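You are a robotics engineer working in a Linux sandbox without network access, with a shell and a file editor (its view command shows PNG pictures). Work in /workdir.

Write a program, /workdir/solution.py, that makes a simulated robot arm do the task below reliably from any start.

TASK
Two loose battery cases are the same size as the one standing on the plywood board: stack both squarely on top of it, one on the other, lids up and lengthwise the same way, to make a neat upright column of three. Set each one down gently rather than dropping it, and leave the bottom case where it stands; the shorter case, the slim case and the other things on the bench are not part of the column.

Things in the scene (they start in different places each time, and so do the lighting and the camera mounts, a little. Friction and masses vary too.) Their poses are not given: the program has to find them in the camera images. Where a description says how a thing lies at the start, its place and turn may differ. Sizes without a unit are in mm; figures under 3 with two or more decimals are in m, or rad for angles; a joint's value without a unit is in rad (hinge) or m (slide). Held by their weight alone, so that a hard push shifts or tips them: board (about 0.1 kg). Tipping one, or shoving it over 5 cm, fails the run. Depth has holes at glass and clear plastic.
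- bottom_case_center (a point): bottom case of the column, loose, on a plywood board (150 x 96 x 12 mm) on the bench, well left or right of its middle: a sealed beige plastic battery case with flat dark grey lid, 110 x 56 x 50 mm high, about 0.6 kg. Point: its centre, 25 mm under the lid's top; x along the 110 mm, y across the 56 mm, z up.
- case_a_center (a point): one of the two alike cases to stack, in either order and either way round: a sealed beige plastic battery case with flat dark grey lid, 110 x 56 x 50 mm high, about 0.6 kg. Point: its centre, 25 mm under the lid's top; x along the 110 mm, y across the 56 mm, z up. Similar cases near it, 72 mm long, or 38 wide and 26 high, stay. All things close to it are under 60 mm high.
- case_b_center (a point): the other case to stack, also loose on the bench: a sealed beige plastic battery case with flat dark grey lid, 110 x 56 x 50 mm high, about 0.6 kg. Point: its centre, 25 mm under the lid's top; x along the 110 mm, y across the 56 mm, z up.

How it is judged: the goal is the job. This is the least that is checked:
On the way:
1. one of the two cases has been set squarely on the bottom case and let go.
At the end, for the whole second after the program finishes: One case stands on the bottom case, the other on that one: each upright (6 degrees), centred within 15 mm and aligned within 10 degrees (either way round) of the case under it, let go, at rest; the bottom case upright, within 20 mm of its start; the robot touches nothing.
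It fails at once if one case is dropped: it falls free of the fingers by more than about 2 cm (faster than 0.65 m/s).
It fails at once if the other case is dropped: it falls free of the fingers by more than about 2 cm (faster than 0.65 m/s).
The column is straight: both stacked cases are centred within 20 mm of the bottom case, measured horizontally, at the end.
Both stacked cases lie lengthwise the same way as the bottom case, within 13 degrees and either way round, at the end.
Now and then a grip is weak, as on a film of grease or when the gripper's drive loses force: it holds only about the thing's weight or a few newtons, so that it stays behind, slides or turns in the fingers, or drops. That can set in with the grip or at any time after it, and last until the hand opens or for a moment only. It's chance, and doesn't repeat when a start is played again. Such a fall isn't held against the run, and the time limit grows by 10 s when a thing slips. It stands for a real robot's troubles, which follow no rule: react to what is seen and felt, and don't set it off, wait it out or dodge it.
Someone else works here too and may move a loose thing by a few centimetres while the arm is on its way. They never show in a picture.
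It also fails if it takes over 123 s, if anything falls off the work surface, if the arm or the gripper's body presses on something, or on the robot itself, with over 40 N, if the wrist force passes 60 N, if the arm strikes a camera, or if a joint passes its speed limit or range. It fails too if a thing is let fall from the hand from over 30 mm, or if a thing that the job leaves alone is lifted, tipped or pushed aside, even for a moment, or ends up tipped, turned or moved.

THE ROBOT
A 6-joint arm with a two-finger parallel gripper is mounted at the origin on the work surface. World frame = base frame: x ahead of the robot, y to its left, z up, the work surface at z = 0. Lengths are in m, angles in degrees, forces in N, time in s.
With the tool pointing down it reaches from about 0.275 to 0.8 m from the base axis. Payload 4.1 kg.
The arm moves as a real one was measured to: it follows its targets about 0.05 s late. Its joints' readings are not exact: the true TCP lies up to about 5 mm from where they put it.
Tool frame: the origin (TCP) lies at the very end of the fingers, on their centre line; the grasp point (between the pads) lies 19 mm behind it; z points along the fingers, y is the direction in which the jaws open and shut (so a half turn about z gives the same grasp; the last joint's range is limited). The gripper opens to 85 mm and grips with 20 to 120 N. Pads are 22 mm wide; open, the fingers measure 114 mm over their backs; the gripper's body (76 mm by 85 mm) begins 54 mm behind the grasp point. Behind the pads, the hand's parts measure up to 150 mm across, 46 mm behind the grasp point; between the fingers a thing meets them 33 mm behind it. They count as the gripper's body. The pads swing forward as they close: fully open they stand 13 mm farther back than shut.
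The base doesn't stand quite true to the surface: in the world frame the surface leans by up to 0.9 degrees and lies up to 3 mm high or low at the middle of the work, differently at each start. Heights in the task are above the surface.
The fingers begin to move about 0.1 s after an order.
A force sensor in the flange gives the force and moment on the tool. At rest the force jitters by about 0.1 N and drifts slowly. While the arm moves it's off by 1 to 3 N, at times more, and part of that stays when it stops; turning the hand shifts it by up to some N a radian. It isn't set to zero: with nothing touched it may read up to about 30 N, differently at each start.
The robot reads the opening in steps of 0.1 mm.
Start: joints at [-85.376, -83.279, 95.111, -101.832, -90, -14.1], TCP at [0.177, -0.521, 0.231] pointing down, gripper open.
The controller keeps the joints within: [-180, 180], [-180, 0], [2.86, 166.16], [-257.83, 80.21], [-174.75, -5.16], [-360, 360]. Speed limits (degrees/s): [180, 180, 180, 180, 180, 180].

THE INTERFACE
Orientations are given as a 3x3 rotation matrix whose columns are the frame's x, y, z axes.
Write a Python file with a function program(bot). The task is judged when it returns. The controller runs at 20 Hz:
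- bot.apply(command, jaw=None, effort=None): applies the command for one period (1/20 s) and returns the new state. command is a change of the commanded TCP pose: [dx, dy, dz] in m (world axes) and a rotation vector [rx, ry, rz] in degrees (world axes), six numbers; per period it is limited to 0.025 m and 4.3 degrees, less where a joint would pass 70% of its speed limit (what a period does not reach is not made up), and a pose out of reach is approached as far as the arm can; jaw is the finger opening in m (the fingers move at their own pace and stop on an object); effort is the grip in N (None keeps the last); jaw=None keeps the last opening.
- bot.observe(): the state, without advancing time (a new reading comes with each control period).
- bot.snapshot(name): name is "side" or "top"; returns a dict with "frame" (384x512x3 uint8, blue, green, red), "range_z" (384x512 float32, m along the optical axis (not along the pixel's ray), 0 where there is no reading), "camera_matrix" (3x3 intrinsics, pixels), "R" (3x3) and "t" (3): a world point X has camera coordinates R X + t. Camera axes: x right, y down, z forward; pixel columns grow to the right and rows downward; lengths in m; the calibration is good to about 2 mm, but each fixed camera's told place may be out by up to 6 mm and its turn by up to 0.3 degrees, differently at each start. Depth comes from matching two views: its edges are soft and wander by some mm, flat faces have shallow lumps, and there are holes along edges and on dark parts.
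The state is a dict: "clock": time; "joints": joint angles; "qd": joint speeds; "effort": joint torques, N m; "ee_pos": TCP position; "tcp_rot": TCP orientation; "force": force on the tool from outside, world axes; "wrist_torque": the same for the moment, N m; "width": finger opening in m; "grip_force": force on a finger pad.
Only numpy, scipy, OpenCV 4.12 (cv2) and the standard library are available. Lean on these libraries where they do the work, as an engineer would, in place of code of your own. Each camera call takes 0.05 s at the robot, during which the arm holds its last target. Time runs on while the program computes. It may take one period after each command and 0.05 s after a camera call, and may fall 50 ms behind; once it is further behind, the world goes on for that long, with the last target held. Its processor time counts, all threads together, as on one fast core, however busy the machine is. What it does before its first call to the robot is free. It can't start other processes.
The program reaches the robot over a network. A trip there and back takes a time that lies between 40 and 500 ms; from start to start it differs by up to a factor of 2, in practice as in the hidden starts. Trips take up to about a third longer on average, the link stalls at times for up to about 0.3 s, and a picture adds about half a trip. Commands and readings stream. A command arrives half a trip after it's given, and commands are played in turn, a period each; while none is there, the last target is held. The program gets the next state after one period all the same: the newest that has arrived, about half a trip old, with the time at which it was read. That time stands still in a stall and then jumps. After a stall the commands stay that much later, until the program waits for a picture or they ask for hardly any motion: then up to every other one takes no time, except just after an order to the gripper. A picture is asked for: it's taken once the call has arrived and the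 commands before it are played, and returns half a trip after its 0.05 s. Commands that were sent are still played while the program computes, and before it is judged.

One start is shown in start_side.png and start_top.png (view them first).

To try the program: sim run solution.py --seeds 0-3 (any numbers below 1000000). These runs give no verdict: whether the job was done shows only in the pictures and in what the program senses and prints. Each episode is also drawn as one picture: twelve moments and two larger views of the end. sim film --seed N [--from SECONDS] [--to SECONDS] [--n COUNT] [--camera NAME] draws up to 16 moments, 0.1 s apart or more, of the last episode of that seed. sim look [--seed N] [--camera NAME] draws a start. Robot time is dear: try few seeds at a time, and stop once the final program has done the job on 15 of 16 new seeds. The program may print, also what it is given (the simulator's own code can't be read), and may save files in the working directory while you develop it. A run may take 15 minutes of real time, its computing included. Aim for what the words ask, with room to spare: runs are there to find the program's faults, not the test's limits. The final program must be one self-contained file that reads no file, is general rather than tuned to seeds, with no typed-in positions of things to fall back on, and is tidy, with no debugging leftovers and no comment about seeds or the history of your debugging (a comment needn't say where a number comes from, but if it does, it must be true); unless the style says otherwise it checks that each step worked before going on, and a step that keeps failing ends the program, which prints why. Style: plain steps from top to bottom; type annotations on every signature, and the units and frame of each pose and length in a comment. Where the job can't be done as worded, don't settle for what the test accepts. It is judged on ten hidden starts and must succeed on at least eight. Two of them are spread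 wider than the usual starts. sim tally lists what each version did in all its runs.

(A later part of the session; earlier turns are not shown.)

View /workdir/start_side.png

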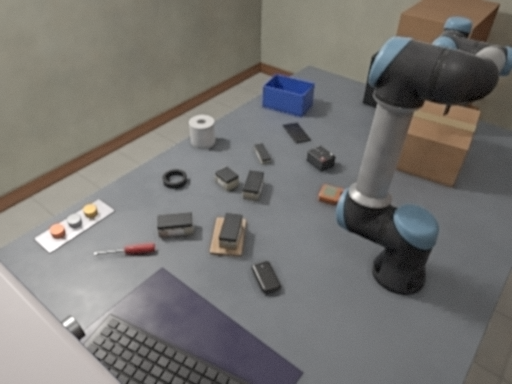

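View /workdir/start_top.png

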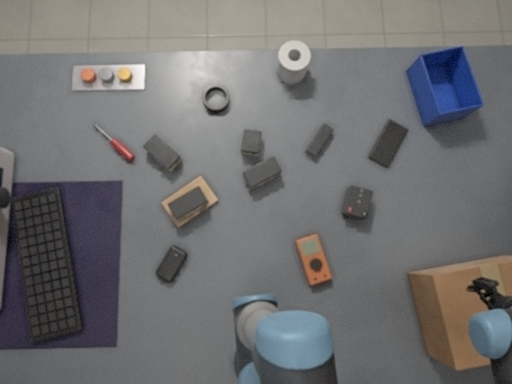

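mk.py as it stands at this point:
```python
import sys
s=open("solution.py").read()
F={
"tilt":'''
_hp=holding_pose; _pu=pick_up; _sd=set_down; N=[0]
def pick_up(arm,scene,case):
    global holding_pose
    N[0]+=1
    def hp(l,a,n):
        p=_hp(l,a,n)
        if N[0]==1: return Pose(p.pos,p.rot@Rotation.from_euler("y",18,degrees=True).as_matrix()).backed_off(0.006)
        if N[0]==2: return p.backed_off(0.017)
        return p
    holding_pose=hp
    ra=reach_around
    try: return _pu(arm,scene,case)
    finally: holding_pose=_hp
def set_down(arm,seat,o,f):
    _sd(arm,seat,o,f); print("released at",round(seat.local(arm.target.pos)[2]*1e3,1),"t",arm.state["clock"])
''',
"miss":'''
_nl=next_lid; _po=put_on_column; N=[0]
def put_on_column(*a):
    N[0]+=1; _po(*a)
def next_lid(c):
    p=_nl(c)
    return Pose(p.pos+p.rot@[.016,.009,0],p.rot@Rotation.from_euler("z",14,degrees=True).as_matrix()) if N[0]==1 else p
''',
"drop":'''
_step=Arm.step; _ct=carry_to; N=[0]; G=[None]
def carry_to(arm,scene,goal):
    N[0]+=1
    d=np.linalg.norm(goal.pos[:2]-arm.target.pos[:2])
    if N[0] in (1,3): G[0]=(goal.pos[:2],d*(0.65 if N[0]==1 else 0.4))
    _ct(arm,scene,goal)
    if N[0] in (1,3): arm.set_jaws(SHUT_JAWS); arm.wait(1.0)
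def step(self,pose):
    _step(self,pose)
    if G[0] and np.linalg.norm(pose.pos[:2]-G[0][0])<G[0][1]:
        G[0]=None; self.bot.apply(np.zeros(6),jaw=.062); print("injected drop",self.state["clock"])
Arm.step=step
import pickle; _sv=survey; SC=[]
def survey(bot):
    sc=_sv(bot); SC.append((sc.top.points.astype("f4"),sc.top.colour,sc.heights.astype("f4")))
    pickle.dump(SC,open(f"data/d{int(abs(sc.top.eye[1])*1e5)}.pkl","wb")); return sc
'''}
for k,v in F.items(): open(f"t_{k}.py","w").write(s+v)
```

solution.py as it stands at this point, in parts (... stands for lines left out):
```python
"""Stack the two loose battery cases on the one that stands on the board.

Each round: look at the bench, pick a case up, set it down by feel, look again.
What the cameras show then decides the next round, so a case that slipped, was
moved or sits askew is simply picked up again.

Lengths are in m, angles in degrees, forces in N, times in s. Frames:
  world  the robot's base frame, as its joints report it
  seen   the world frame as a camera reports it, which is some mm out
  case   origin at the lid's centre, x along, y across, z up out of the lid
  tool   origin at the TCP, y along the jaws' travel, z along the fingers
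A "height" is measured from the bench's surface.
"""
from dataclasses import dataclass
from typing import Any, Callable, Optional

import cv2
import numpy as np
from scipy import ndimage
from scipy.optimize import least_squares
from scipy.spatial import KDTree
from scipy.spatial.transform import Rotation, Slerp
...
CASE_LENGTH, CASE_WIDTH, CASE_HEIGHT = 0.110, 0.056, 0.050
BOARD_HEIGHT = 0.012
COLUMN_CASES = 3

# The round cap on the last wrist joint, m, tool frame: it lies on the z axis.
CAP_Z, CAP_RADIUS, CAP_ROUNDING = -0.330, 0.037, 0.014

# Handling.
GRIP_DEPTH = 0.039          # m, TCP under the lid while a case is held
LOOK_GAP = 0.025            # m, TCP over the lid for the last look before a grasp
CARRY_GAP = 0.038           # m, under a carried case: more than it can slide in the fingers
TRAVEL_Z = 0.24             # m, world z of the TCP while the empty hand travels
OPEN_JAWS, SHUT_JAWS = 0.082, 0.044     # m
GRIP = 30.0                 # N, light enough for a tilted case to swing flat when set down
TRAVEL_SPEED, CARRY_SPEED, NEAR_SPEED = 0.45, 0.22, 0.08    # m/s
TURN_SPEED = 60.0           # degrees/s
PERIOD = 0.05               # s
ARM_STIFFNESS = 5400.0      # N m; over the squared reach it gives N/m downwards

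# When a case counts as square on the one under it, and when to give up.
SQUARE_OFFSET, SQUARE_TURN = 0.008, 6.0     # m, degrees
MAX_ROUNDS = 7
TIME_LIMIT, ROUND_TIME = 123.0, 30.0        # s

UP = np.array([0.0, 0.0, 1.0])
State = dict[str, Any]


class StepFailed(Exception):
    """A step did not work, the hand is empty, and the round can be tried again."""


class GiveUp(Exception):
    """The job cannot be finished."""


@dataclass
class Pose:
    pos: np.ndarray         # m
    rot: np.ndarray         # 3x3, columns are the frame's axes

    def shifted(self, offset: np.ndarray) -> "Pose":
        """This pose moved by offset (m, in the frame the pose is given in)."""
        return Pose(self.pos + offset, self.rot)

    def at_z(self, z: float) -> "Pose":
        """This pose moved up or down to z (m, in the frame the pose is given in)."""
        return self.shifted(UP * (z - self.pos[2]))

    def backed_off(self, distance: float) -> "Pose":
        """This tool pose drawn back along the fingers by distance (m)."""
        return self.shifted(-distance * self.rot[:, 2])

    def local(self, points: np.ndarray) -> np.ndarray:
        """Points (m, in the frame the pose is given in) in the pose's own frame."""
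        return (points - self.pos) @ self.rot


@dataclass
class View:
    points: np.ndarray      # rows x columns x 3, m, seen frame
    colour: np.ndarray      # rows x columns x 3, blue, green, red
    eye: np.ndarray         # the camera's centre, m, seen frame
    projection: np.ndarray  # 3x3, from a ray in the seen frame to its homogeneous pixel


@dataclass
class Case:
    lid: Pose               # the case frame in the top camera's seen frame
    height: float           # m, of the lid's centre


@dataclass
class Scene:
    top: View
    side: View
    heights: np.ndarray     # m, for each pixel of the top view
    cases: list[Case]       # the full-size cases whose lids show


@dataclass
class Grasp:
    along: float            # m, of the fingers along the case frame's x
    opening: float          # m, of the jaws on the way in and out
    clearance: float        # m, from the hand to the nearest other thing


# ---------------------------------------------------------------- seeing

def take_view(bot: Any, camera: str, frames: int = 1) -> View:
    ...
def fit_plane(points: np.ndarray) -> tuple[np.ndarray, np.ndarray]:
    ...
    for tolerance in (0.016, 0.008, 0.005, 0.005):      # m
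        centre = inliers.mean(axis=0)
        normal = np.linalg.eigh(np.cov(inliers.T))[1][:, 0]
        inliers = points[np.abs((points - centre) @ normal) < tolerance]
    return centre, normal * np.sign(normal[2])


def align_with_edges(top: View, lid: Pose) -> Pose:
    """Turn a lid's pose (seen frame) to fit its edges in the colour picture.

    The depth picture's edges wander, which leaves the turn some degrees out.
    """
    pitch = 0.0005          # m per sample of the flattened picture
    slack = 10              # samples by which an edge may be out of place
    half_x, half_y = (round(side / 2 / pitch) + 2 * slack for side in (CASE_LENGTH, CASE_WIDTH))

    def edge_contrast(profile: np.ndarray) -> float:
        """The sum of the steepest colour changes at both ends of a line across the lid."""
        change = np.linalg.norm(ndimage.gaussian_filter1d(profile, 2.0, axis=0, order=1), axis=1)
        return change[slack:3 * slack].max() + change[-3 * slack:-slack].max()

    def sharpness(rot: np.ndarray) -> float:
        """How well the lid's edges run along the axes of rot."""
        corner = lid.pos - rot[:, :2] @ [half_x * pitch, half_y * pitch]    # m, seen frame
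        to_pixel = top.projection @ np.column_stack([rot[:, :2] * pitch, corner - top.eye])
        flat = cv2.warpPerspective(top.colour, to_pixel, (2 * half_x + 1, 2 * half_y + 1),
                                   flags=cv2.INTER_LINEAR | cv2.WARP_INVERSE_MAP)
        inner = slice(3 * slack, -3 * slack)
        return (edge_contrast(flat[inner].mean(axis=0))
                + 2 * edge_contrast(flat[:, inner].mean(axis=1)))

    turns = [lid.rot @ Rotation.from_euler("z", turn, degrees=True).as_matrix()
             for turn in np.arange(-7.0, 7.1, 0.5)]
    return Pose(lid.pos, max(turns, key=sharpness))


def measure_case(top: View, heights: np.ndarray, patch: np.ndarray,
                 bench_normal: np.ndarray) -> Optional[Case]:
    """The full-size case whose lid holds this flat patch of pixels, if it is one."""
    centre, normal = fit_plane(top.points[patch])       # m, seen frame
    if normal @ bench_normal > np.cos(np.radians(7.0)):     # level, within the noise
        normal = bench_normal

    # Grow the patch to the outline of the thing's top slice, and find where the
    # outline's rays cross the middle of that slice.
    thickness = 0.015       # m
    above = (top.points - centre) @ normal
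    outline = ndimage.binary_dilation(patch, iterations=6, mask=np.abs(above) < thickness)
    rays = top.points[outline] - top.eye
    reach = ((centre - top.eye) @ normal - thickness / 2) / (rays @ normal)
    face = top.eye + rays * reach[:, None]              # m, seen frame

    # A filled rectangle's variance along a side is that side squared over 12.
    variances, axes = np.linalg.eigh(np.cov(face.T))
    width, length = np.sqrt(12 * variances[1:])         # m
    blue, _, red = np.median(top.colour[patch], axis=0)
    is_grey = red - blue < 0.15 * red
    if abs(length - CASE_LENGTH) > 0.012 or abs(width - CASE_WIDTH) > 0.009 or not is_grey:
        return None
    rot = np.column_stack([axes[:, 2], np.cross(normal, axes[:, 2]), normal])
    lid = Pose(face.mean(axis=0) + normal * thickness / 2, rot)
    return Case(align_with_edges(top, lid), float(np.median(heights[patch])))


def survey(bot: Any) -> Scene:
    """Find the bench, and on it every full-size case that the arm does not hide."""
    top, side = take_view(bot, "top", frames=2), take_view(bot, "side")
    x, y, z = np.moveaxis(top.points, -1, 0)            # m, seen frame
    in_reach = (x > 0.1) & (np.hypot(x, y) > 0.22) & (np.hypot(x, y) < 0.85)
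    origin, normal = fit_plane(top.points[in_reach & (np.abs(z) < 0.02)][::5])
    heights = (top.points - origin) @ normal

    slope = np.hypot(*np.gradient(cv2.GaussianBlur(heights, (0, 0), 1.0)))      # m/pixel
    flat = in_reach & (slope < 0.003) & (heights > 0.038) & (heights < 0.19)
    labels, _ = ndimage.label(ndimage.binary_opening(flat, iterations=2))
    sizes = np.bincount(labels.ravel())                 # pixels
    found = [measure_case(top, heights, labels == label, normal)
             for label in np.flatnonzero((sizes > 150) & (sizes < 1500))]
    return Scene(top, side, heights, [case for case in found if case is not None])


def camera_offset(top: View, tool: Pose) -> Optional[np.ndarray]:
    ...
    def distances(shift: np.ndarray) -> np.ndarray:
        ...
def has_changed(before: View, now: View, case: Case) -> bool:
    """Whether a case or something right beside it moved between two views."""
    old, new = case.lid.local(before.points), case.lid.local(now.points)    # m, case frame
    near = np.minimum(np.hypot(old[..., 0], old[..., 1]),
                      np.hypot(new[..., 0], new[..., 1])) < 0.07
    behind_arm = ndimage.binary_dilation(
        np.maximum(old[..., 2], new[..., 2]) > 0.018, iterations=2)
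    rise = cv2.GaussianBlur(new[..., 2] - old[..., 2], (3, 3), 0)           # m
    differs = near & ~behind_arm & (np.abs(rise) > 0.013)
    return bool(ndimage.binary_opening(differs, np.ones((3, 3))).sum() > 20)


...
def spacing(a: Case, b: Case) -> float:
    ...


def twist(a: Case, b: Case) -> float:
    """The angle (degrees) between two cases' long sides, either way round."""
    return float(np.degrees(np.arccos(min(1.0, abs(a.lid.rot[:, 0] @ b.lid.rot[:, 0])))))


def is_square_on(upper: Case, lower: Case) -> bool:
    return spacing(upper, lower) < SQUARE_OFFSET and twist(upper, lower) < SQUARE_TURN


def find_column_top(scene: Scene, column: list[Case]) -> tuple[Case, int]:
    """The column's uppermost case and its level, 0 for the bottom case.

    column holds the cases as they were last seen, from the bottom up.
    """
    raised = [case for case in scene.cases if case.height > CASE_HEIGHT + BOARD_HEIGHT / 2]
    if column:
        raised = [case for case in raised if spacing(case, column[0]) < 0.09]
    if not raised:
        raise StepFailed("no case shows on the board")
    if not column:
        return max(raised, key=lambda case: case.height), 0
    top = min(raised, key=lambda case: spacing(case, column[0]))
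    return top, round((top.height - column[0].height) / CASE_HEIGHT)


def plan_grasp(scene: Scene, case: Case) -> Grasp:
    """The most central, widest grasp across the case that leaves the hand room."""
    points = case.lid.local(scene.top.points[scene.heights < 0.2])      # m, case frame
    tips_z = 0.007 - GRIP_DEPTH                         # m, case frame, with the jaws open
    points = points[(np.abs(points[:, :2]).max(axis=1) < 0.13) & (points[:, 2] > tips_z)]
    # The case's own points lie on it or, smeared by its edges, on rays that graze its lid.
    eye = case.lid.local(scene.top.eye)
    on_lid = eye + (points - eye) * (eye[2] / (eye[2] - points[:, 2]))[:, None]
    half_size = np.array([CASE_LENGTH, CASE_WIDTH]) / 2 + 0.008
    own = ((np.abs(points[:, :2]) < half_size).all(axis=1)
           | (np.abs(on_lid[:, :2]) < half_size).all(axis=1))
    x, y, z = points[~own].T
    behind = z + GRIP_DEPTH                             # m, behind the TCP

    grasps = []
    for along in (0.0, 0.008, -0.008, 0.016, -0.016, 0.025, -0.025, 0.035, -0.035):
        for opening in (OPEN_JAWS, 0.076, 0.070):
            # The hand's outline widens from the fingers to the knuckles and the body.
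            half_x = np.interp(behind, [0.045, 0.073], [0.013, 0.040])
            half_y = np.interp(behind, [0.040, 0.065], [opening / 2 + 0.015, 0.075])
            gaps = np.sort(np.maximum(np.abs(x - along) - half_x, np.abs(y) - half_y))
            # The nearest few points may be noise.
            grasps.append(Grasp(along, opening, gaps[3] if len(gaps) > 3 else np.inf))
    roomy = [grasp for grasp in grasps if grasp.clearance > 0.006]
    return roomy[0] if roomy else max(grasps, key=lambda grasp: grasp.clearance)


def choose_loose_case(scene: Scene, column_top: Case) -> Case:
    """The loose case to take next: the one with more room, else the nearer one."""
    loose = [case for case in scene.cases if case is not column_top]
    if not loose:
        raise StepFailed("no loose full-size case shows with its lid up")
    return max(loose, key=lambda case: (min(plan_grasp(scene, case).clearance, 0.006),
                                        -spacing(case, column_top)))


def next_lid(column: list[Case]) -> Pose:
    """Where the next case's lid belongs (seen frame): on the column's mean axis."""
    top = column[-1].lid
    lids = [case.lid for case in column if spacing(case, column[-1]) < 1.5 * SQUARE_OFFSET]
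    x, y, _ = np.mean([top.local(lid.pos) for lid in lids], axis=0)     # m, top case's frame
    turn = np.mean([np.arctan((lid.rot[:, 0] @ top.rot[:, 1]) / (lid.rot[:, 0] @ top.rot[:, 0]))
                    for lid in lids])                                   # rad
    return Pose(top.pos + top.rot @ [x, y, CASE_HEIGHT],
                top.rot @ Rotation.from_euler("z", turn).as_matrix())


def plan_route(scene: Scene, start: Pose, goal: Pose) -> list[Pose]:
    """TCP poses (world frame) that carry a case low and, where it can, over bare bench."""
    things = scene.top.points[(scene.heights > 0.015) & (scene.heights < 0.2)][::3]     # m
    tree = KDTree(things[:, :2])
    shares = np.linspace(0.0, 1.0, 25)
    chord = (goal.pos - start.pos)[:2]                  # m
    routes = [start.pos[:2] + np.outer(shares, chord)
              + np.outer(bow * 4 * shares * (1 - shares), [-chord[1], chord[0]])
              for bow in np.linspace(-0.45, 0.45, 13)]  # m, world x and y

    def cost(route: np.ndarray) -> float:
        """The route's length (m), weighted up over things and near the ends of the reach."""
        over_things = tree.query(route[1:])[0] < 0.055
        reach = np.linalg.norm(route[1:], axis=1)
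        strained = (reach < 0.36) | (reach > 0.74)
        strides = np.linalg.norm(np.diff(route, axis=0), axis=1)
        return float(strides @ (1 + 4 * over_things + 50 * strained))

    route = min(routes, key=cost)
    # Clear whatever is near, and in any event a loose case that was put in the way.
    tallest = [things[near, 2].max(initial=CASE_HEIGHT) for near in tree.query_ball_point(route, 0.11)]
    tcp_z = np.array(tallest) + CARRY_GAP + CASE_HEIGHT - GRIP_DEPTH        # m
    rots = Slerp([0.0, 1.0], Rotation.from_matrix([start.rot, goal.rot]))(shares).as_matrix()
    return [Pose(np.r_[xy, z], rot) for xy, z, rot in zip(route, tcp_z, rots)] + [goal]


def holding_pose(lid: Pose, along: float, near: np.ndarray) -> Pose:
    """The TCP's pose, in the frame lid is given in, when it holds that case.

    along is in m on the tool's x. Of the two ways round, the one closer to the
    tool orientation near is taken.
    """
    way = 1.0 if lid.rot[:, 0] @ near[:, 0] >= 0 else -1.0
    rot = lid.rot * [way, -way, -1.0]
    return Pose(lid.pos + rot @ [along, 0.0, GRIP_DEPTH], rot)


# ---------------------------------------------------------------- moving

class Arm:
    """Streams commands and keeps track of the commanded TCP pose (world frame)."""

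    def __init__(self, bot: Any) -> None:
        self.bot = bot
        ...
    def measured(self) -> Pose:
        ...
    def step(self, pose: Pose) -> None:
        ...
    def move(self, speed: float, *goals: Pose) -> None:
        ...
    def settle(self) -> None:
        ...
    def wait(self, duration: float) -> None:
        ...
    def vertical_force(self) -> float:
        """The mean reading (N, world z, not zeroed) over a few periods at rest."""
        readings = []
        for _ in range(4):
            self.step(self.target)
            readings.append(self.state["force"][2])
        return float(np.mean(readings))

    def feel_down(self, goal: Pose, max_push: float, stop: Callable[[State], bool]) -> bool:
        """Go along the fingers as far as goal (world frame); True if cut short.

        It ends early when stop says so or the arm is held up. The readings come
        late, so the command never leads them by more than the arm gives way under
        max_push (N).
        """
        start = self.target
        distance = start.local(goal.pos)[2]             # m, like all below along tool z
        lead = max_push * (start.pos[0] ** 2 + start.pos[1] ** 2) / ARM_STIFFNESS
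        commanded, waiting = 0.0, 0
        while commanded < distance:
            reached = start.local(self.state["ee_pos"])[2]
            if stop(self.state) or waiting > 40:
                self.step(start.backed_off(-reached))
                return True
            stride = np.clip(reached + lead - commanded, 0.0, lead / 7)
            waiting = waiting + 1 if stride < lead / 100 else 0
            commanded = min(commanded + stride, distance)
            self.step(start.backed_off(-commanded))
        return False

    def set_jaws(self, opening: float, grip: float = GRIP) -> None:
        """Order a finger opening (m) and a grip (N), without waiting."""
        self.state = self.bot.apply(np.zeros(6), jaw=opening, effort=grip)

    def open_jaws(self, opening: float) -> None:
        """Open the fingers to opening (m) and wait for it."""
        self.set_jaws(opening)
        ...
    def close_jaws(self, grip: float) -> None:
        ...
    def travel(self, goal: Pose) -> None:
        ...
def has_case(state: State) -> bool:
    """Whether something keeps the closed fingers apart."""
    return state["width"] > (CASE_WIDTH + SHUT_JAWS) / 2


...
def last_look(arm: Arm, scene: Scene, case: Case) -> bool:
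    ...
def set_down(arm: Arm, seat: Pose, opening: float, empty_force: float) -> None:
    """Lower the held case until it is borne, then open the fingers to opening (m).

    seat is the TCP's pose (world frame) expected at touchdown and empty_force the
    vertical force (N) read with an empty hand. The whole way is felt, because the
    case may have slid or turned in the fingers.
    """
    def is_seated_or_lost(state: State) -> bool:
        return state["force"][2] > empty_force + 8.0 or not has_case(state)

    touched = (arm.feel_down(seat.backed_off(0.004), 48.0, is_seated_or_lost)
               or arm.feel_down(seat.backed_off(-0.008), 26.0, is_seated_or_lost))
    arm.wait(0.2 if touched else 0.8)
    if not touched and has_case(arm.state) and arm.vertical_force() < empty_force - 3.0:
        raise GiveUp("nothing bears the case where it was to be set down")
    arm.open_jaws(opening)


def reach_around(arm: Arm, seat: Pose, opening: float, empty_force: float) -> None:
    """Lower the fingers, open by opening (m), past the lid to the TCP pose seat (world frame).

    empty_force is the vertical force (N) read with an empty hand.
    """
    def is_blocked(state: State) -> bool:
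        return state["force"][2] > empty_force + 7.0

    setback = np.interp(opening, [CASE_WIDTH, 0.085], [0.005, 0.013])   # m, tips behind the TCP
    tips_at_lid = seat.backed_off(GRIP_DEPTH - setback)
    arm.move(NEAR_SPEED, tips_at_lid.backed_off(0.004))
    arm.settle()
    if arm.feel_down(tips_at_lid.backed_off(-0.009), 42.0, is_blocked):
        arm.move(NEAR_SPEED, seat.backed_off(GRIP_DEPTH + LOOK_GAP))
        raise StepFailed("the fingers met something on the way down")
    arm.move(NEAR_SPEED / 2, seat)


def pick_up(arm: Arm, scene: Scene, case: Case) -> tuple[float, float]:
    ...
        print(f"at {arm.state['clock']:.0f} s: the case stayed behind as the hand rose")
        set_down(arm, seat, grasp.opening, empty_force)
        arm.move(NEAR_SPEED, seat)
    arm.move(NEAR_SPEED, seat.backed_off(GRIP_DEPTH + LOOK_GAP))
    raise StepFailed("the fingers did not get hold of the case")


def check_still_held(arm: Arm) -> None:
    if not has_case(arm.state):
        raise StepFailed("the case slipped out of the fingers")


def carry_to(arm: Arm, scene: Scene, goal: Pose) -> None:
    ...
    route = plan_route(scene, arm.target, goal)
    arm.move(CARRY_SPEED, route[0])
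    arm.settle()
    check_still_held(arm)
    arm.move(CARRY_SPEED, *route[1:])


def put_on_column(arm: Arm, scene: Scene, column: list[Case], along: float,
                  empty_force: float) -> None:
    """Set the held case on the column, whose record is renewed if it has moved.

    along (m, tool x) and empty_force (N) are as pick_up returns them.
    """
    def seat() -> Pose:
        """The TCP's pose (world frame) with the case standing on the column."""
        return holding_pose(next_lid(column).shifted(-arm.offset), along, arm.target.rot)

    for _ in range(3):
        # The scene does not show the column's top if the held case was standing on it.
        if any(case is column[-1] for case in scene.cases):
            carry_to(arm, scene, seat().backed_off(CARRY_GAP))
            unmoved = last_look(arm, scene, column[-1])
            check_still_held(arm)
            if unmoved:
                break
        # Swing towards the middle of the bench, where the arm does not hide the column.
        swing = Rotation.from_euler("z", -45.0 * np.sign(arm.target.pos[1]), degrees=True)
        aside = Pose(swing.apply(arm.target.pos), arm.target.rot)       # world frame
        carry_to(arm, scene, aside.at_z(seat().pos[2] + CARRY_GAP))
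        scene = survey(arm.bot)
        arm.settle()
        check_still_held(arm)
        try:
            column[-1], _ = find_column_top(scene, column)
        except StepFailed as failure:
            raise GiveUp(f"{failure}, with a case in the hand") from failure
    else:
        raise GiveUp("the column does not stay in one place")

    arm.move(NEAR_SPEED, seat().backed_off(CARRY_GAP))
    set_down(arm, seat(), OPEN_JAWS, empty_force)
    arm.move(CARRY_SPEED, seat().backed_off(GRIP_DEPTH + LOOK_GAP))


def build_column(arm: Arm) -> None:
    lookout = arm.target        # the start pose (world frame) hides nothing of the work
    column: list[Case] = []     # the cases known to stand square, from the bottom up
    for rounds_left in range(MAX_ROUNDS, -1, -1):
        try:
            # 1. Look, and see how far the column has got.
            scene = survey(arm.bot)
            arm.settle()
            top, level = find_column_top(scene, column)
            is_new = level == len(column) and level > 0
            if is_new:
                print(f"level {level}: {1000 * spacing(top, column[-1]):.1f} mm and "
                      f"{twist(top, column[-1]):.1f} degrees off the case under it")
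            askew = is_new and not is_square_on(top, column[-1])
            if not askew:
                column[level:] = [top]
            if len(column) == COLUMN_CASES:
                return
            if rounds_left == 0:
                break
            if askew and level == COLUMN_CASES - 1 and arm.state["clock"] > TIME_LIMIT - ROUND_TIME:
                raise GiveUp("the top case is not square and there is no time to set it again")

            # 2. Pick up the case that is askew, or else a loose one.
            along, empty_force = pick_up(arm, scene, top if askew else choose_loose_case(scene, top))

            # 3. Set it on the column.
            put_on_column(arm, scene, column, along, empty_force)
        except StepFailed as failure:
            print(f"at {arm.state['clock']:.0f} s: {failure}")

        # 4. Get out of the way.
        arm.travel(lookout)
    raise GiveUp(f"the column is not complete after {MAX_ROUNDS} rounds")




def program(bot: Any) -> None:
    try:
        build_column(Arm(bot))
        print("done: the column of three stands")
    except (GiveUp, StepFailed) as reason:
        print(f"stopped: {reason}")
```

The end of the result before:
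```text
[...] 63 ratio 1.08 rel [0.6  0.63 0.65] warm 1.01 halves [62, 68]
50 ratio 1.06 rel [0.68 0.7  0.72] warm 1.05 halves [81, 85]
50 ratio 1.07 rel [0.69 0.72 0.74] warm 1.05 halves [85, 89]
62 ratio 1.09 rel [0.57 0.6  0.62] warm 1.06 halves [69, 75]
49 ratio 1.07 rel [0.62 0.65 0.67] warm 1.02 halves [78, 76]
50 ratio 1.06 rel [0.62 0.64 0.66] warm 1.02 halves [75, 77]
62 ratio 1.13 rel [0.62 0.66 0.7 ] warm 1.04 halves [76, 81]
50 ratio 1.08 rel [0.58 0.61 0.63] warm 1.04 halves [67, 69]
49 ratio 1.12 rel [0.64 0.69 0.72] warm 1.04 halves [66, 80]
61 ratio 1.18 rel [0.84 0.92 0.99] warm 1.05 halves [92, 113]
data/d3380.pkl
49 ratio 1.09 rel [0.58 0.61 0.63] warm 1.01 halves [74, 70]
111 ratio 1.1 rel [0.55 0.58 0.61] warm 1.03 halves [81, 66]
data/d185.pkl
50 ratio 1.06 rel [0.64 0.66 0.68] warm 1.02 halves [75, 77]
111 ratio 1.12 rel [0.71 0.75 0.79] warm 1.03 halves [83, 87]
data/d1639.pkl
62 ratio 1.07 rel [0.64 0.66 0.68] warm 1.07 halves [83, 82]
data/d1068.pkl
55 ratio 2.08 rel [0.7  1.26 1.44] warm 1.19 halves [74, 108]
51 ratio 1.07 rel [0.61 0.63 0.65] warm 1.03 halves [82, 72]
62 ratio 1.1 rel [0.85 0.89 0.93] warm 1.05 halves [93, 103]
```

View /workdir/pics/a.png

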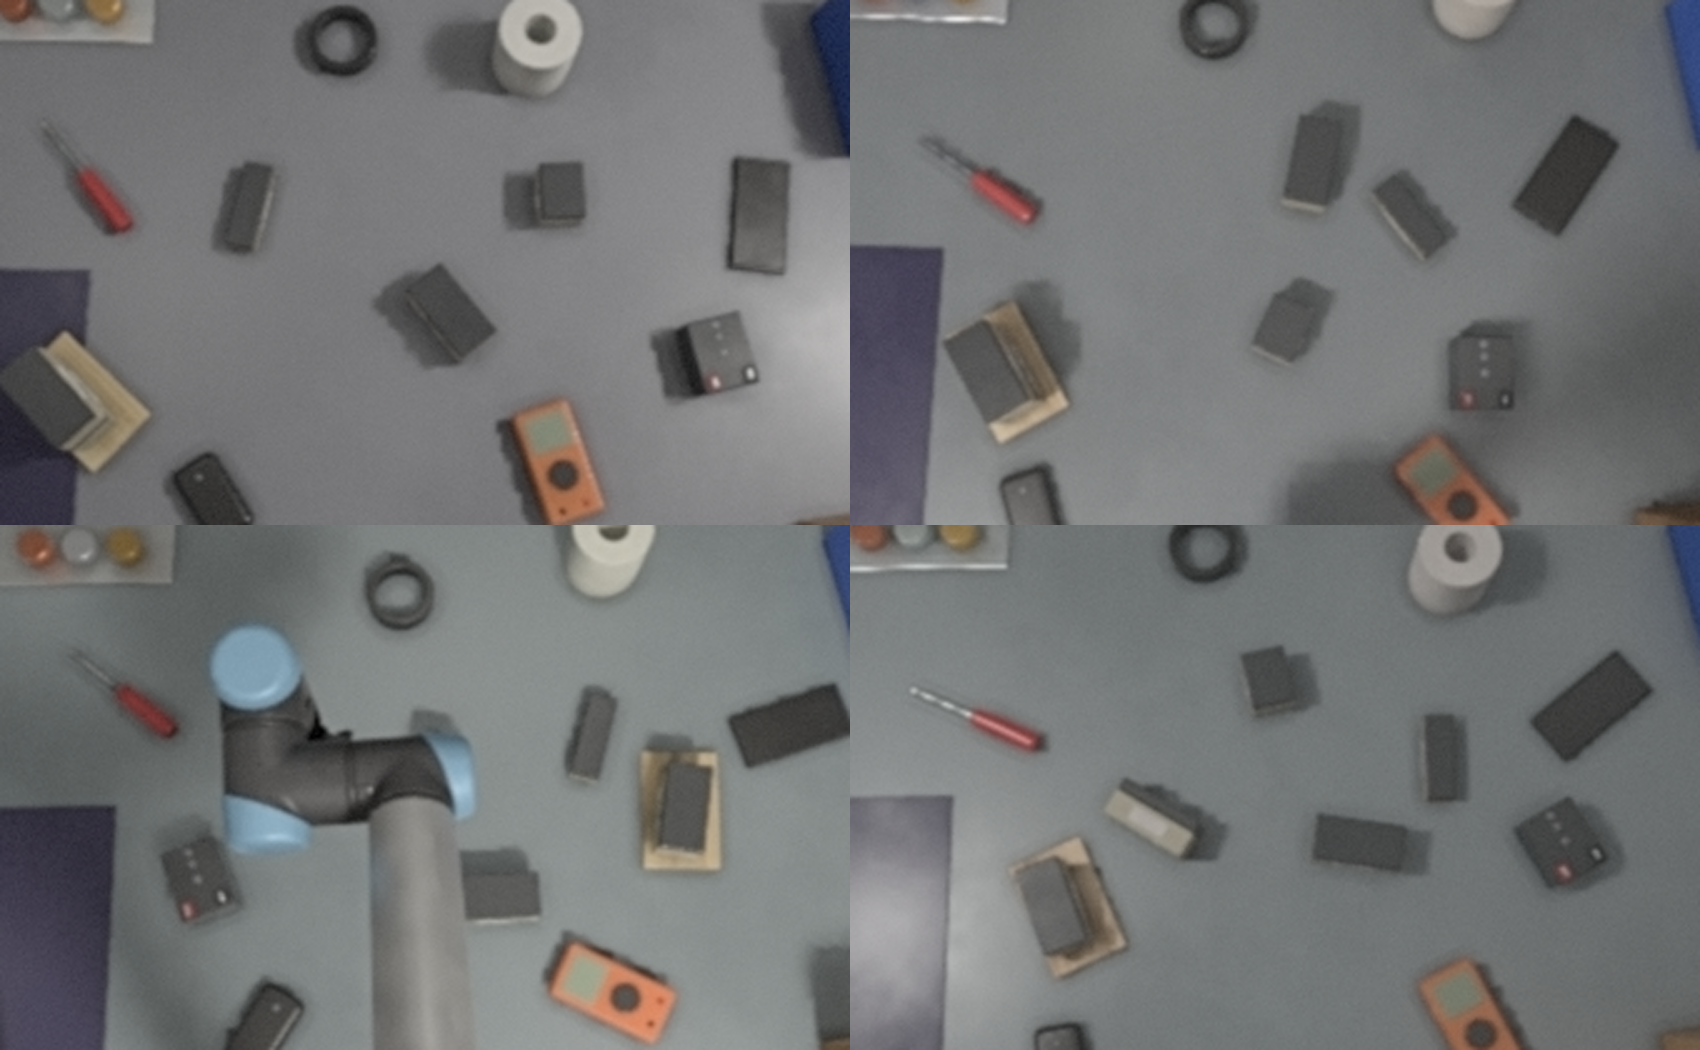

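```bash
cd /workdir; python3 - <<'E'
s=open("solution.py").read()
def between(a,b,new):
    global s
    i=s.index(a); j=s.index(b,i); s=s[:i]+new+s[j:]
def rep(a,b):
    global s
    assert s.count(a)==1,a
    s=s.replace(a,b)
rep('''so a case that slipped, was
moved or sits askew is simply picked up again.''','''so a case that slipped, was
moved or sits askew is picked up again, and one that fell over is stood up.''')
rep("  case   origin at the lid's centre, x along, y across, z up out of the lid\n",
"""  case   origin at the centre of a case's upper face, x along, y across, z up;
         on a case that lies on its side, y points towards the lid
""")
rep("GRIP_DEPTH = 0.039          # m, TCP under the lid while a case is held\n",
"""GRIP_DEPTH = 0.039          # m, TCP under the lid while a case is held
SIDE_GRIP_DEPTH = 0.024     # m, the same under the upper face of a case on its side
ROLL = 55.0                 # degrees, well past where a case on its side tips upright
""")
rep("0.082, 0.044 ","0.082, 0.040 ")
rep('''    def local(self''','''    def turned(self, axis: str, angle: float) -> "Pose":
        """This pose turned by angle (degrees) about one of its own axes."""
        return Pose(self.pos, self.rot @ Rotation.from_euler(axis, angle, degrees=True).as_matrix())

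    def carrying(self, inner: "Pose") -> "Pose":
        """A pose given in this pose's own frame, in the frame this pose is given in."""
        return Pose(self.pos + self.rot @ inner.pos, self.rot @ inner.rot)

    def local(self''')
between("    lid: Pose               # the case frame","\n\n@dataclass\nclass Scene",'''    pose: Pose              # the case frame in the top camera's seen frame
    height: float           # m, of the upper face's centre
    on_side: bool
''')
s=s.replace("case.lid","case.pose").replace("a.lid","a.pose").replace("b.lid","b.pose").replace("].lid","].pose")
rep("# the full-size cases whose lids show","# the full-size cases, upright or on their side")
between("    along: float            # m, of the fingers","    opening: float",'''    tcp: Pose               # m, case frame
''')
between("    def sharpness(","def measure_case(",'''    def sharpness(pose: Pose) -> float:
        """How well the edges run along the axes of pose (seen frame)."""
        steps = pose.rot[:, :2] * pitch                 # m per sample, seen frame
        corner = pose.pos - steps @ [half_x, half_y]    # m, seen frame
        to_pixel = top.projection @ np.column_stack([steps, corner - top.eye])
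        flat = cv2.warpPerspective(top.colour, to_pixel, (2 * half_x + 1, 2 * half_y + 1),
                                   flags=cv2.INTER_LINEAR | cv2.WARP_INVERSE_MAP)
        inner = slice(3 * slack, -3 * slack)
        return (edge_contrast(flat[inner].mean(axis=0))
                + 2 * edge_contrast(flat[:, inner].mean(axis=1)))

    return max((rough.turned("z", turn) for turn in np.arange(-7.0, 7.1, 0.5)), key=sharpness)


''')
rep("def align_with_edges(top: View, lid: Pose)","def align_with_edges(top: View, rough: Pose)")
rep("Turn a lid's pose (seen frame) to fit its edges","Turn a case's pose (seen frame) to fit its edges")
rep("a line across the lid","a line over the face")
rep('''                 bench_normal: np.ndarray) -> Optional[Case]:
    """The full-size case whose lid holds this flat patch of pixels, if it is one."""''',
'''                 bench_normal: np.ndarray, bench_colour: np.ndarray) -> Optional[Case]:
    """The full-size case whose upper face holds this flat patch of pixels, if it is one."""''')
between("    blue, _, red = np.median","def survey(",'''    if abs(length - CASE_LENGTH) > 0.012 or not CASE_HEIGHT - 0.006 < width < CASE_WIDTH + 0.009:
        return None
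    rot = np.column_stack([axes[:, 2], np.cross(normal, axes[:, 2]), normal])
    pose = align_with_edges(top, Pose(face.mean(axis=0) + normal * thickness / 2, rot))

    # The lid is grey, the underside beige, and a side is beige with the lid's dark rim.
    colours = top.colour[patch] / bench_colour
    blue, _, red = np.median(colours, axis=0)
    brightness = colours.mean(axis=1)
    dark, bright = np.percentile(brightness, [5, 90])
    is_beige = bool(red > 1.12 * blue and bright > 0.95)
    if is_beige and bright < 1.3 * dark:
        return None
    if is_beige and np.cov(pose.local(top.points[patch])[:, 1], brightness)[0, 1] > 0:
        pose = pose.turned("z", 180.0)
    return Case(pose, float(np.median(heights[patch])), on_side=is_beige)


''')
rep("    heights = (top.points - origin) @ normal\n","    heights = (top.points - origin) @ normal            # m\n    colour = np.median(top.colour[in_reach & (np.abs(heights) < 0.004)][::5], axis=0)\n")
rep("labels == label, normal)","labels == label, normal, colour)")
between("    near = np.minimum(np.hypot(old","    behind_arm",'''    thing = np.where(old[..., 2:] > new[..., 2:], old, new)     # what came or went
    near = np.hypot(thing[..., 0], thing[..., 1]) < 0.07
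''')
rep('''    behind_arm = ndimage.binary_dilation(
        np.maximum(old[..., 2], new[..., 2]) > 0.018, iterations=2)''','''    behind_arm = ndimage.binary_dilation(thing[..., 2] > 0.018, iterations=2)''')
between("def plan_grasp(","def choose_loose_case(",'''def plan_grasp(scene: Scene, case: Case) -> Grasp:
    """The most central, widest grasp across the case that leaves the hand room."""
    depth = SIDE_GRIP_DEPTH if case.on_side else GRIP_DEPTH             # m
    tips_z = 0.007 - depth                              # m, case frame, with the jaws open
    points = case.pose.local(scene.top.points[scene.heights < 0.2])     # m, case frame
    points = points[(np.abs(points[:, :2]).max(axis=1) < 0.13) & (points[:, 2] > tips_z)]

    # The case's own points lie on it or, smeared by its edges, on rays that graze it.
    eye = case.pose.local(scene.top.eye)
    on_face = eye + (points - eye) * (eye[2] / (eye[2] - points[:, 2]))[:, None]
    half_size = np.array([CASE_LENGTH, CASE_WIDTH]) / 2 + 0.008         # m
    own = ((np.abs(points[:, :2]) < half_size).all(axis=1)
           | (np.abs(on_face[:, :2]) < half_size).all(axis=1))
    x, y, z = points[~own].T

    grasps = []
    for along in (0.0, 0.008, -0.008, 0.016, -0.016, 0.025, -0.025, 0.035, -0.035):     # m
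        for opening in (OPEN_JAWS, 0.076, 0.070):                                       # m
            # Behind the TCP the hand's outline widens to the knuckles and the body.
            half_x = np.interp(z + depth, [0.045, 0.073], [0.013, 0.040])               # m
            half_y = np.interp(z + depth, [0.040, 0.065], [opening / 2 + 0.015, 0.075])
            gaps = np.sort(np.maximum(np.abs(x - along) - half_x, np.abs(y) - half_y))
            tcp = Pose(np.array([along, 0.0, -depth]), np.diag([1.0, -1.0, -1.0]))
            # The nearest few points may be noise.
            grasps.append(Grasp(tcp, opening, gaps[3] if len(gaps) > 3 else np.inf))
    roomy = [grasp for grasp in grasps if grasp.clearance > ROOM]
    return roomy[0] if roomy else max(grasps, key=lambda grasp: grasp.clearance)


''')
rep("clearance, 0.006)","clearance, ROOM)")
rep("GRIP = 30.0","ROOM = 0.006                # m, wanted between the hand and other things\nGRIP = 30.0")
between("def next_lid(","def plan_route(",'''def next_in_column(column: list[Case]) -> Pose:
    """The pose (seen frame) that the next case should have: on the column's mean axis."""
    top = column[-1].pose
    poses = [case.pose for case in column if spacing(case, column[-1]) < 1.5 * SQUARE_OFFSET]
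    x, y, _ = np.mean([top.local(pose.pos) for pose in poses], axis=0)  # m, top case's frame
    long_sides = np.array([pose.rot[:, 0] @ top.rot for pose in poses])
    turn = np.degrees(np.arctan(long_sides[:, 1] / long_sides[:, 0]).mean())
    return top.carrying(Pose(np.array([x, y, CASE_HEIGHT]), np.eye(3))).turned("z", turn)


def find_rolling_place(scene: Scene, case: Case) -> Pose:
    """Clear bench for standing up a case that lies on its side.

    Returns a pose (seen frame) on the bench, x along the edge that the case will
    tip over. The hand leans towards its -y, which is never towards the base.
    """
    points = scene.top.points[(scene.heights > 0.007) & (scene.heights < 0.2)]      # m
    tree = KDTree(points[np.linalg.norm(case.pose.local(points)[:, :2], axis=1) > 0.075, :2])
    bench = scene.top.points[np.abs(scene.heights) < 0.003]                         # m
    places = []
    for reach, bearing, lean in product((0.40, 0.45, 0.50, 0.55), range(-40, 41, 4), (0, 90, 180)):
        place = Pose(np.zeros(3), np.eye(3)).turned("z", bearing)
        place = place.shifted(reach * place.rot[:, 0]).turned("z", lean)
        under_hand = place.pos - np.outer([0.0, 0.07, 0.14, 0.21], place.rot[:, 1])     # m
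        is_clear = tree.query(under_hand[:, :2], k=[6])[0].min() > 0.08
        if is_clear and place.rot[:, 1] @ case.pose.rot[:, 1] > 0:
            places.append(place)
    if not places:
        raise StepFailed("there is no room to stand the fallen case up")
    place = min(places, key=lambda pose: np.linalg.norm(pose.pos - case.pose.pos))
    return place.at_z(np.median(bench[np.linalg.norm(bench - place.pos, axis=1) < 0.05, 2]))


''')
rep("from dataclasses import dataclass\n","from dataclasses import dataclass\nfrom itertools import product\n")
between("def holding_pose(","# ---------------------------------------------------------------- moving","")
rep("for xy, z, rot in zip(route, tcp_z, rots)] + [goal]\n","for xy, z, rot in zip(route, tcp_z, rots)] + [goal]\n")
between("    def feel_down(","    def set_jaws(",'''    def feel_down(self, goal: Pose, max_push: float, stop: Callable[[State], bool]) -> bool:
        """Feel the way straight down to goal (world frame); True if cut short.

        It ends early when stop says so or the arm is held up. The readings come
        late, so the command never leads them by more than the arm gives way under
        max_push (N).
        """
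        start = self.target
        distance = np.linalg.norm(goal.pos - start.pos)     # m, like all below along the way
        way = (goal.pos - start.pos) / distance
        lead = max_push * (start.pos[0] ** 2 + start.pos[1] ** 2) / ARM_STIFFNESS
        commanded, waiting = 0.0, 0
        while commanded < distance:
            reached = (self.state["ee_pos"] - start.pos) @ way
            if stop(self.state) or waiting > 40:
                self.step(start.shifted(reached * way))
                return True
            stride = np.clip(reached + lead - commanded, 0.0, lead / 7)
            waiting = waiting + 1 if stride < lead / 100 else 0
            commanded = min(commanded + stride, distance)
            self.step(start.shifted(commanded * way))
        return False

''')
rep("(CASE_WIDTH + SHUT_JAWS) / 2","SHUT_JAWS + 0.006")
rep("arm.feel_down(seat.backed_off(0.004)","arm.feel_down(seat.shifted(0.004 * UP)")
rep("arm.feel_down(seat.backed_off(-0.008)","arm.feel_down(seat.shifted(-0.008 * UP)")
between("def reach_around(","def check_still_held(",'''def reach_around(arm: Arm, seat: Pose, grasp: Grasp, empty_force: float) -> bool:
    """Lower the open fingers to the TCP pose seat (world frame); False if they meet something.

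    empty_force is the vertical force (N) read with an empty hand.
    """
    def is_blocked(state: State) -> bool:
        return state["force"][2] > empty_force + 7.0

    setback = np.interp(grasp.opening, [CASE_WIDTH, 0.085], [0.005, 0.013])     # m, of the tips
    tips_at_face = seat.backed_off(-grasp.tcp.pos[2] - setback)                 # world frame
    arm.move(NEAR_SPEED, tips_at_face.backed_off(0.004))
    arm.settle()
    if arm.feel_down(tips_at_face.backed_off(-0.009), 42.0, is_blocked):
        return False
    arm.move(NEAR_SPEED / 2, seat)
    return True


def pick_up(arm: Arm, scene: Scene, case: Case) -> tuple[Pose, float]:
    """Lift a case off whatever it stands on.

    Returns the TCP's pose in the case frame and the vertical force (N) read with
    an empty hand.
    """
    grasp = plan_grasp(scene, case)
    if grasp.clearance < 0.0:
        raise StepFailed("there is no room for the fingers beside the case")
    is_near_way_round = case.pose.rot[:, 0] @ arm.target.rot[:, 0] > 0
    hold = grasp.tcp if is_near_way_round else grasp.tcp.turned("z", 180.0)     # case frame
    hover = Pose(np.array([hold.pos[0], 0.0, LOOK_GAP]), hold.rot)              # case frame

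    # Hover over the case, make sure that it is still there and reach around it.
    arm.set_jaws(grasp.opening)
    arm.travel(case.pose.shifted(-arm.offset).carrying(hover))
    if not last_look(arm, scene, case):
        raise StepFailed("the case or its neighbour was moved")
    where = case.pose.shifted(-arm.offset)              # world frame
    seat = where.carrying(hold)                         # world frame
    empty_force = arm.vertical_force()
    if not reach_around(arm, seat, grasp, empty_force):
        arm.move(NEAR_SPEED, where.carrying(hover))
        raise StepFailed("the fingers met something on the way down")

    # Grip (harder off centre), lift a little and check that the weight came along.
    for _ in range(2):
        arm.close_jaws(GRIP + 1500.0 * abs(hold.pos[0]))
        if abs(arm.state["width"] - (CASE_HEIGHT if case.on_side else CASE_WIDTH)) > 0.003:
            arm.open_jaws(grasp.opening)
            break
        arm.move(NEAR_SPEED, seat.shifted(0.010 * UP))
        arm.settle()
        weight = empty_force - arm.vertical_force()     # N
        if weight > 3.5 and has_case(arm.state):
            return hold, empty_force
        print(f"at {arm.state['clock']:.0f} s: the case stayed behind as the hand rose")
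        set_down(arm, seat, grasp.opening, empty_force)
        arm.move(NEAR_SPEED, seat)
    arm.move(NEAR_SPEED, where.carrying(hover))
    raise StepFailed("the fingers did not get hold of the case")


''')
between("def put_on_column(","    for _ in range(3):",'''def put_on_column(arm: Arm, scene: Scene, column: list[Case], hold: Pose,
                  empty_force: float) -> None:
    """Set the held case on the column, whose record is renewed if it has moved.

    hold (the TCP in the case frame) and empty_force (N) are as pick_up returns them.
    """
    def seat() -> Pose:
        """The TCP's pose (world frame) with the case on the column, the nearer way round."""
        place = next_in_column(column).shifted(-arm.offset)
        return max((place.turned("z", turn).carrying(hold) for turn in (0.0, 180.0)),
                   key=lambda pose: pose.rot[:, 0] @ arm.target.rot[:, 0])

''')
s=s.replace("seat().backed_off(CARRY_GAP)","seat().shifted(CARRY_GAP * UP)")
between("def build_column(","def program(",'''def stand_up(arm: Arm, scene: Scene, case: Case) -> None:
    """Set a case that lies on its side down on an edge, rolled so far that it tips upright."""
    place = find_rolling_place(scene, case)             # seen frame
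    hold, empty_force = pick_up(arm, scene, case)
    weight = empty_force - arm.vertical_force()         # N

    place = place.shifted(-arm.offset)                  # world frame
    lying = Pose(np.array([0.0, CASE_HEIGHT / 2, CASE_WIDTH]), np.eye(3))   # m, from the edge
    seat = place.turned("x", ROLL).carrying(lying).carrying(hold)           # world frame
    carry_to(arm, scene, place.carrying(lying).carrying(hold).shifted(CASE_WIDTH * UP))
    arm.move(NEAR_SPEED, seat.shifted(CASE_WIDTH * UP), seat.shifted(SIDE_GRIP_DEPTH * UP))
    arm.settle()

    # Leaning the hand has shifted the force reading, so the zero is taken anew.
    set_down(arm, seat, CASE_HEIGHT + 0.014, arm.vertical_force() + weight)
    arm.move(NEAR_SPEED / 2, arm.target.backed_off(SIDE_GRIP_DEPTH))
    arm.move(NEAR_SPEED, arm.target.backed_off(CASE_WIDTH))


def check_column(scene: Scene, column: list[Case]) -> tuple[Case, bool]:
    """The column's top case and whether it is square; if so, it is entered in column."""
    top, level = find_column_top(scene, column)
    if column and level == len(column):
        offset, turn = spacing(top, column[-1]), twist(top, column[-1])     # m, degrees
        print(f"case {level + 1} is {1000 * offset:.1f} mm and {turn:.1f} degrees "
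              "off the case under it")
        if offset > SQUARE_OFFSET or turn > SQUARE_TURN:
            return top, False
    column[level:] = [top]
    return top, True


def build_column(arm: Arm) -> None:
    lookout = arm.target        # the start pose (world frame) hides nothing of the work
    column: list[Case] = []     # the cases known to stand square, from the bottom up
    failures = 0
    while True:
        try:
            # 1. Look at the bench.
            scene = survey(arm.bot)
            arm.settle()
            fallen = [case for case in scene.cases if case.on_side]
            if fallen and column:
                print(f"at {arm.state['clock']:.0f} s: a case lies on its side")
                stand_up(arm, scene, fallen[0])
            else:
                # 2. See how far the column has got.
                top, is_square = check_column(scene, column)
                if len(column) == COLUMN_CASES:
                    return
                if not is_square and arm.state["clock"] > TIME_LIMIT - ROUND_TIME:
                    raise GiveUp("a case is askew and there is no time to set it again")

                # 3. Pick up a loose case, or the one that is askew.
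                case = choose_loose_case(scene, top) if is_square else top
                hold, empty_force = pick_up(arm, scene, case)

                # 4. Set it on the column.
                put_on_column(arm, scene, column, hold, empty_force)
        except StepFailed as failure:
            print(f"at {arm.state['clock']:.0f} s: {failure}")
            failures += 1
            if failures == MAX_FAILURES:
                raise GiveUp(f"{failures} steps failed, the last one because {failure}") from failure

        # 5. Get out of the cameras' way.
        arm.travel(lookout)


''')
between("def is_square_on(","def find_column_top(","")
rep("MAX_ROUNDS = 7","MAX_FAILURES = 6")
rep("except (GiveUp, StepFailed) as reason","except GiveUp as reason")
open("solution.py","w").write(s)
m=open("mk.py").read()
i=m.index('"tilt"'); j=m.index('"drop"')
m=m[:i]+'''"miss":\'\'\'
_nl=next_in_column; _po=put_on_column; N=[0]
def put_on_column(*a):
    N[0]+=1; _po(*a)
def next_in_column(c):
    p=_nl(c)
    return p.shifted(p.rot@[.016,.009,0]).turned("z",14) if N[0]==2 else p
\'\'\',
"side":\'\'\'
_po=put_on_column; N=[0]
def put_on_column(arm,scene,column,hold,f):
    N[0]+=1
    if N[0]>1: return _po(arm,scene,column,hold,f)
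    c=min(scene.cases,key=lambda c:np.linalg.norm(c.pose.pos[:2]-arm.target.pos[:2]))
    for t in (0,180):
        try: place=find_rolling_place(scene,Case(c.pose.turned("z",t),0,False)); break
        except StepFailed: pass
    up=Pose(np.array([0,.028,.05]),np.eye(3)); h=Pose(hold.pos,hold.rot if t==0 else hold.turned("z",180).rot)
    carry_to(arm,scene,place.carrying(up).carrying(h).shifted(.09*UP))
    seat=place.turned("x",62).carrying(up).carrying(h)
    arm.move(.15,seat.shifted(.08*UP),seat.shifted(.02*UP)); arm.settle(); arm.open_jaws(.066); arm.move(.1,arm.target.backed_off(.09)); print("injected tip-over")
\'\'\',
'''+m[j:]
m=m.replace("if N[0] in (1,3): G[0]","if N[0] in DROPS: G[0]").replace("if N[0] in (1,3): arm","if N[0] in DROPS: arm").replace("_step=Arm.step;","DROPS=(1,); _step=Arm.step;")
open("mk.py","w").write(m)
E
python3 mk.py; sim run t_drop.py --seeds 13; sim run t_side.py --seeds 14
```

```text
seed 13: ran (30.61 s, 0.59 s of it while the program computed)
  peaks (forces smoothed over 0.04 s; joint_speed as a share of its limit): {'wrist_N': 7.33, 'joint_speed': 0.47}; upsets: ['case_a was moved 32 mm at 3.5 s']
  printed:
    injected drop 12.575
    at 16 s: the case slipped out of the fingers
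    at 20 s: a case lies on its side
    at 20 s: there is no room to stand the fallen case up
    at 23 s: a case lies on its side
    at 23 s: there is no room to stand the fallen case up
    at 25 s: a case lies on its side
    at 25 s: there is no room to stand the fallen case up
    at 27 s: a case lies on its side
    at 27 s: there is no room to stand the fallen case up
    at 29 s: a case lies on its side
    at 29 s: there is no room to stand the fallen case up
    stopped: 6 steps failed, the last one because there is no room to stand the fallen case up
seed 13 drawn, picture: /workdir/pics/film_27_13.png
1 run
seed 14: ran (95.52 s, 0.74 s of it while the program computed)
  peaks (forces smoothed over 0.04 s; joint_speed as a share of its limit): {'wrist_N': 23.09, 'joint_speed': 0.42}
  printed:
    at 11 s: the case stayed behind as the hand rose
    injected tip-over
    at 31 s: no case shows on the board
    at 33 s: no case shows on the board
    at 35 s: no case shows on the board
    at 38 s: no case shows on the board
    at 40 s: no case shows on the board
    case 2 is 1.0 mm and 0.0 degrees off the case under it
    at 94 s: no case shows on the board
    stopped: 6 steps failed, the last one because no case shows on the board
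seed 14 drawn, picture: /workdir/pics/film_28_14.png
1 run
```

View /workdir/pics/film_28_14.png

View /workdir/pics/film_27_13.png

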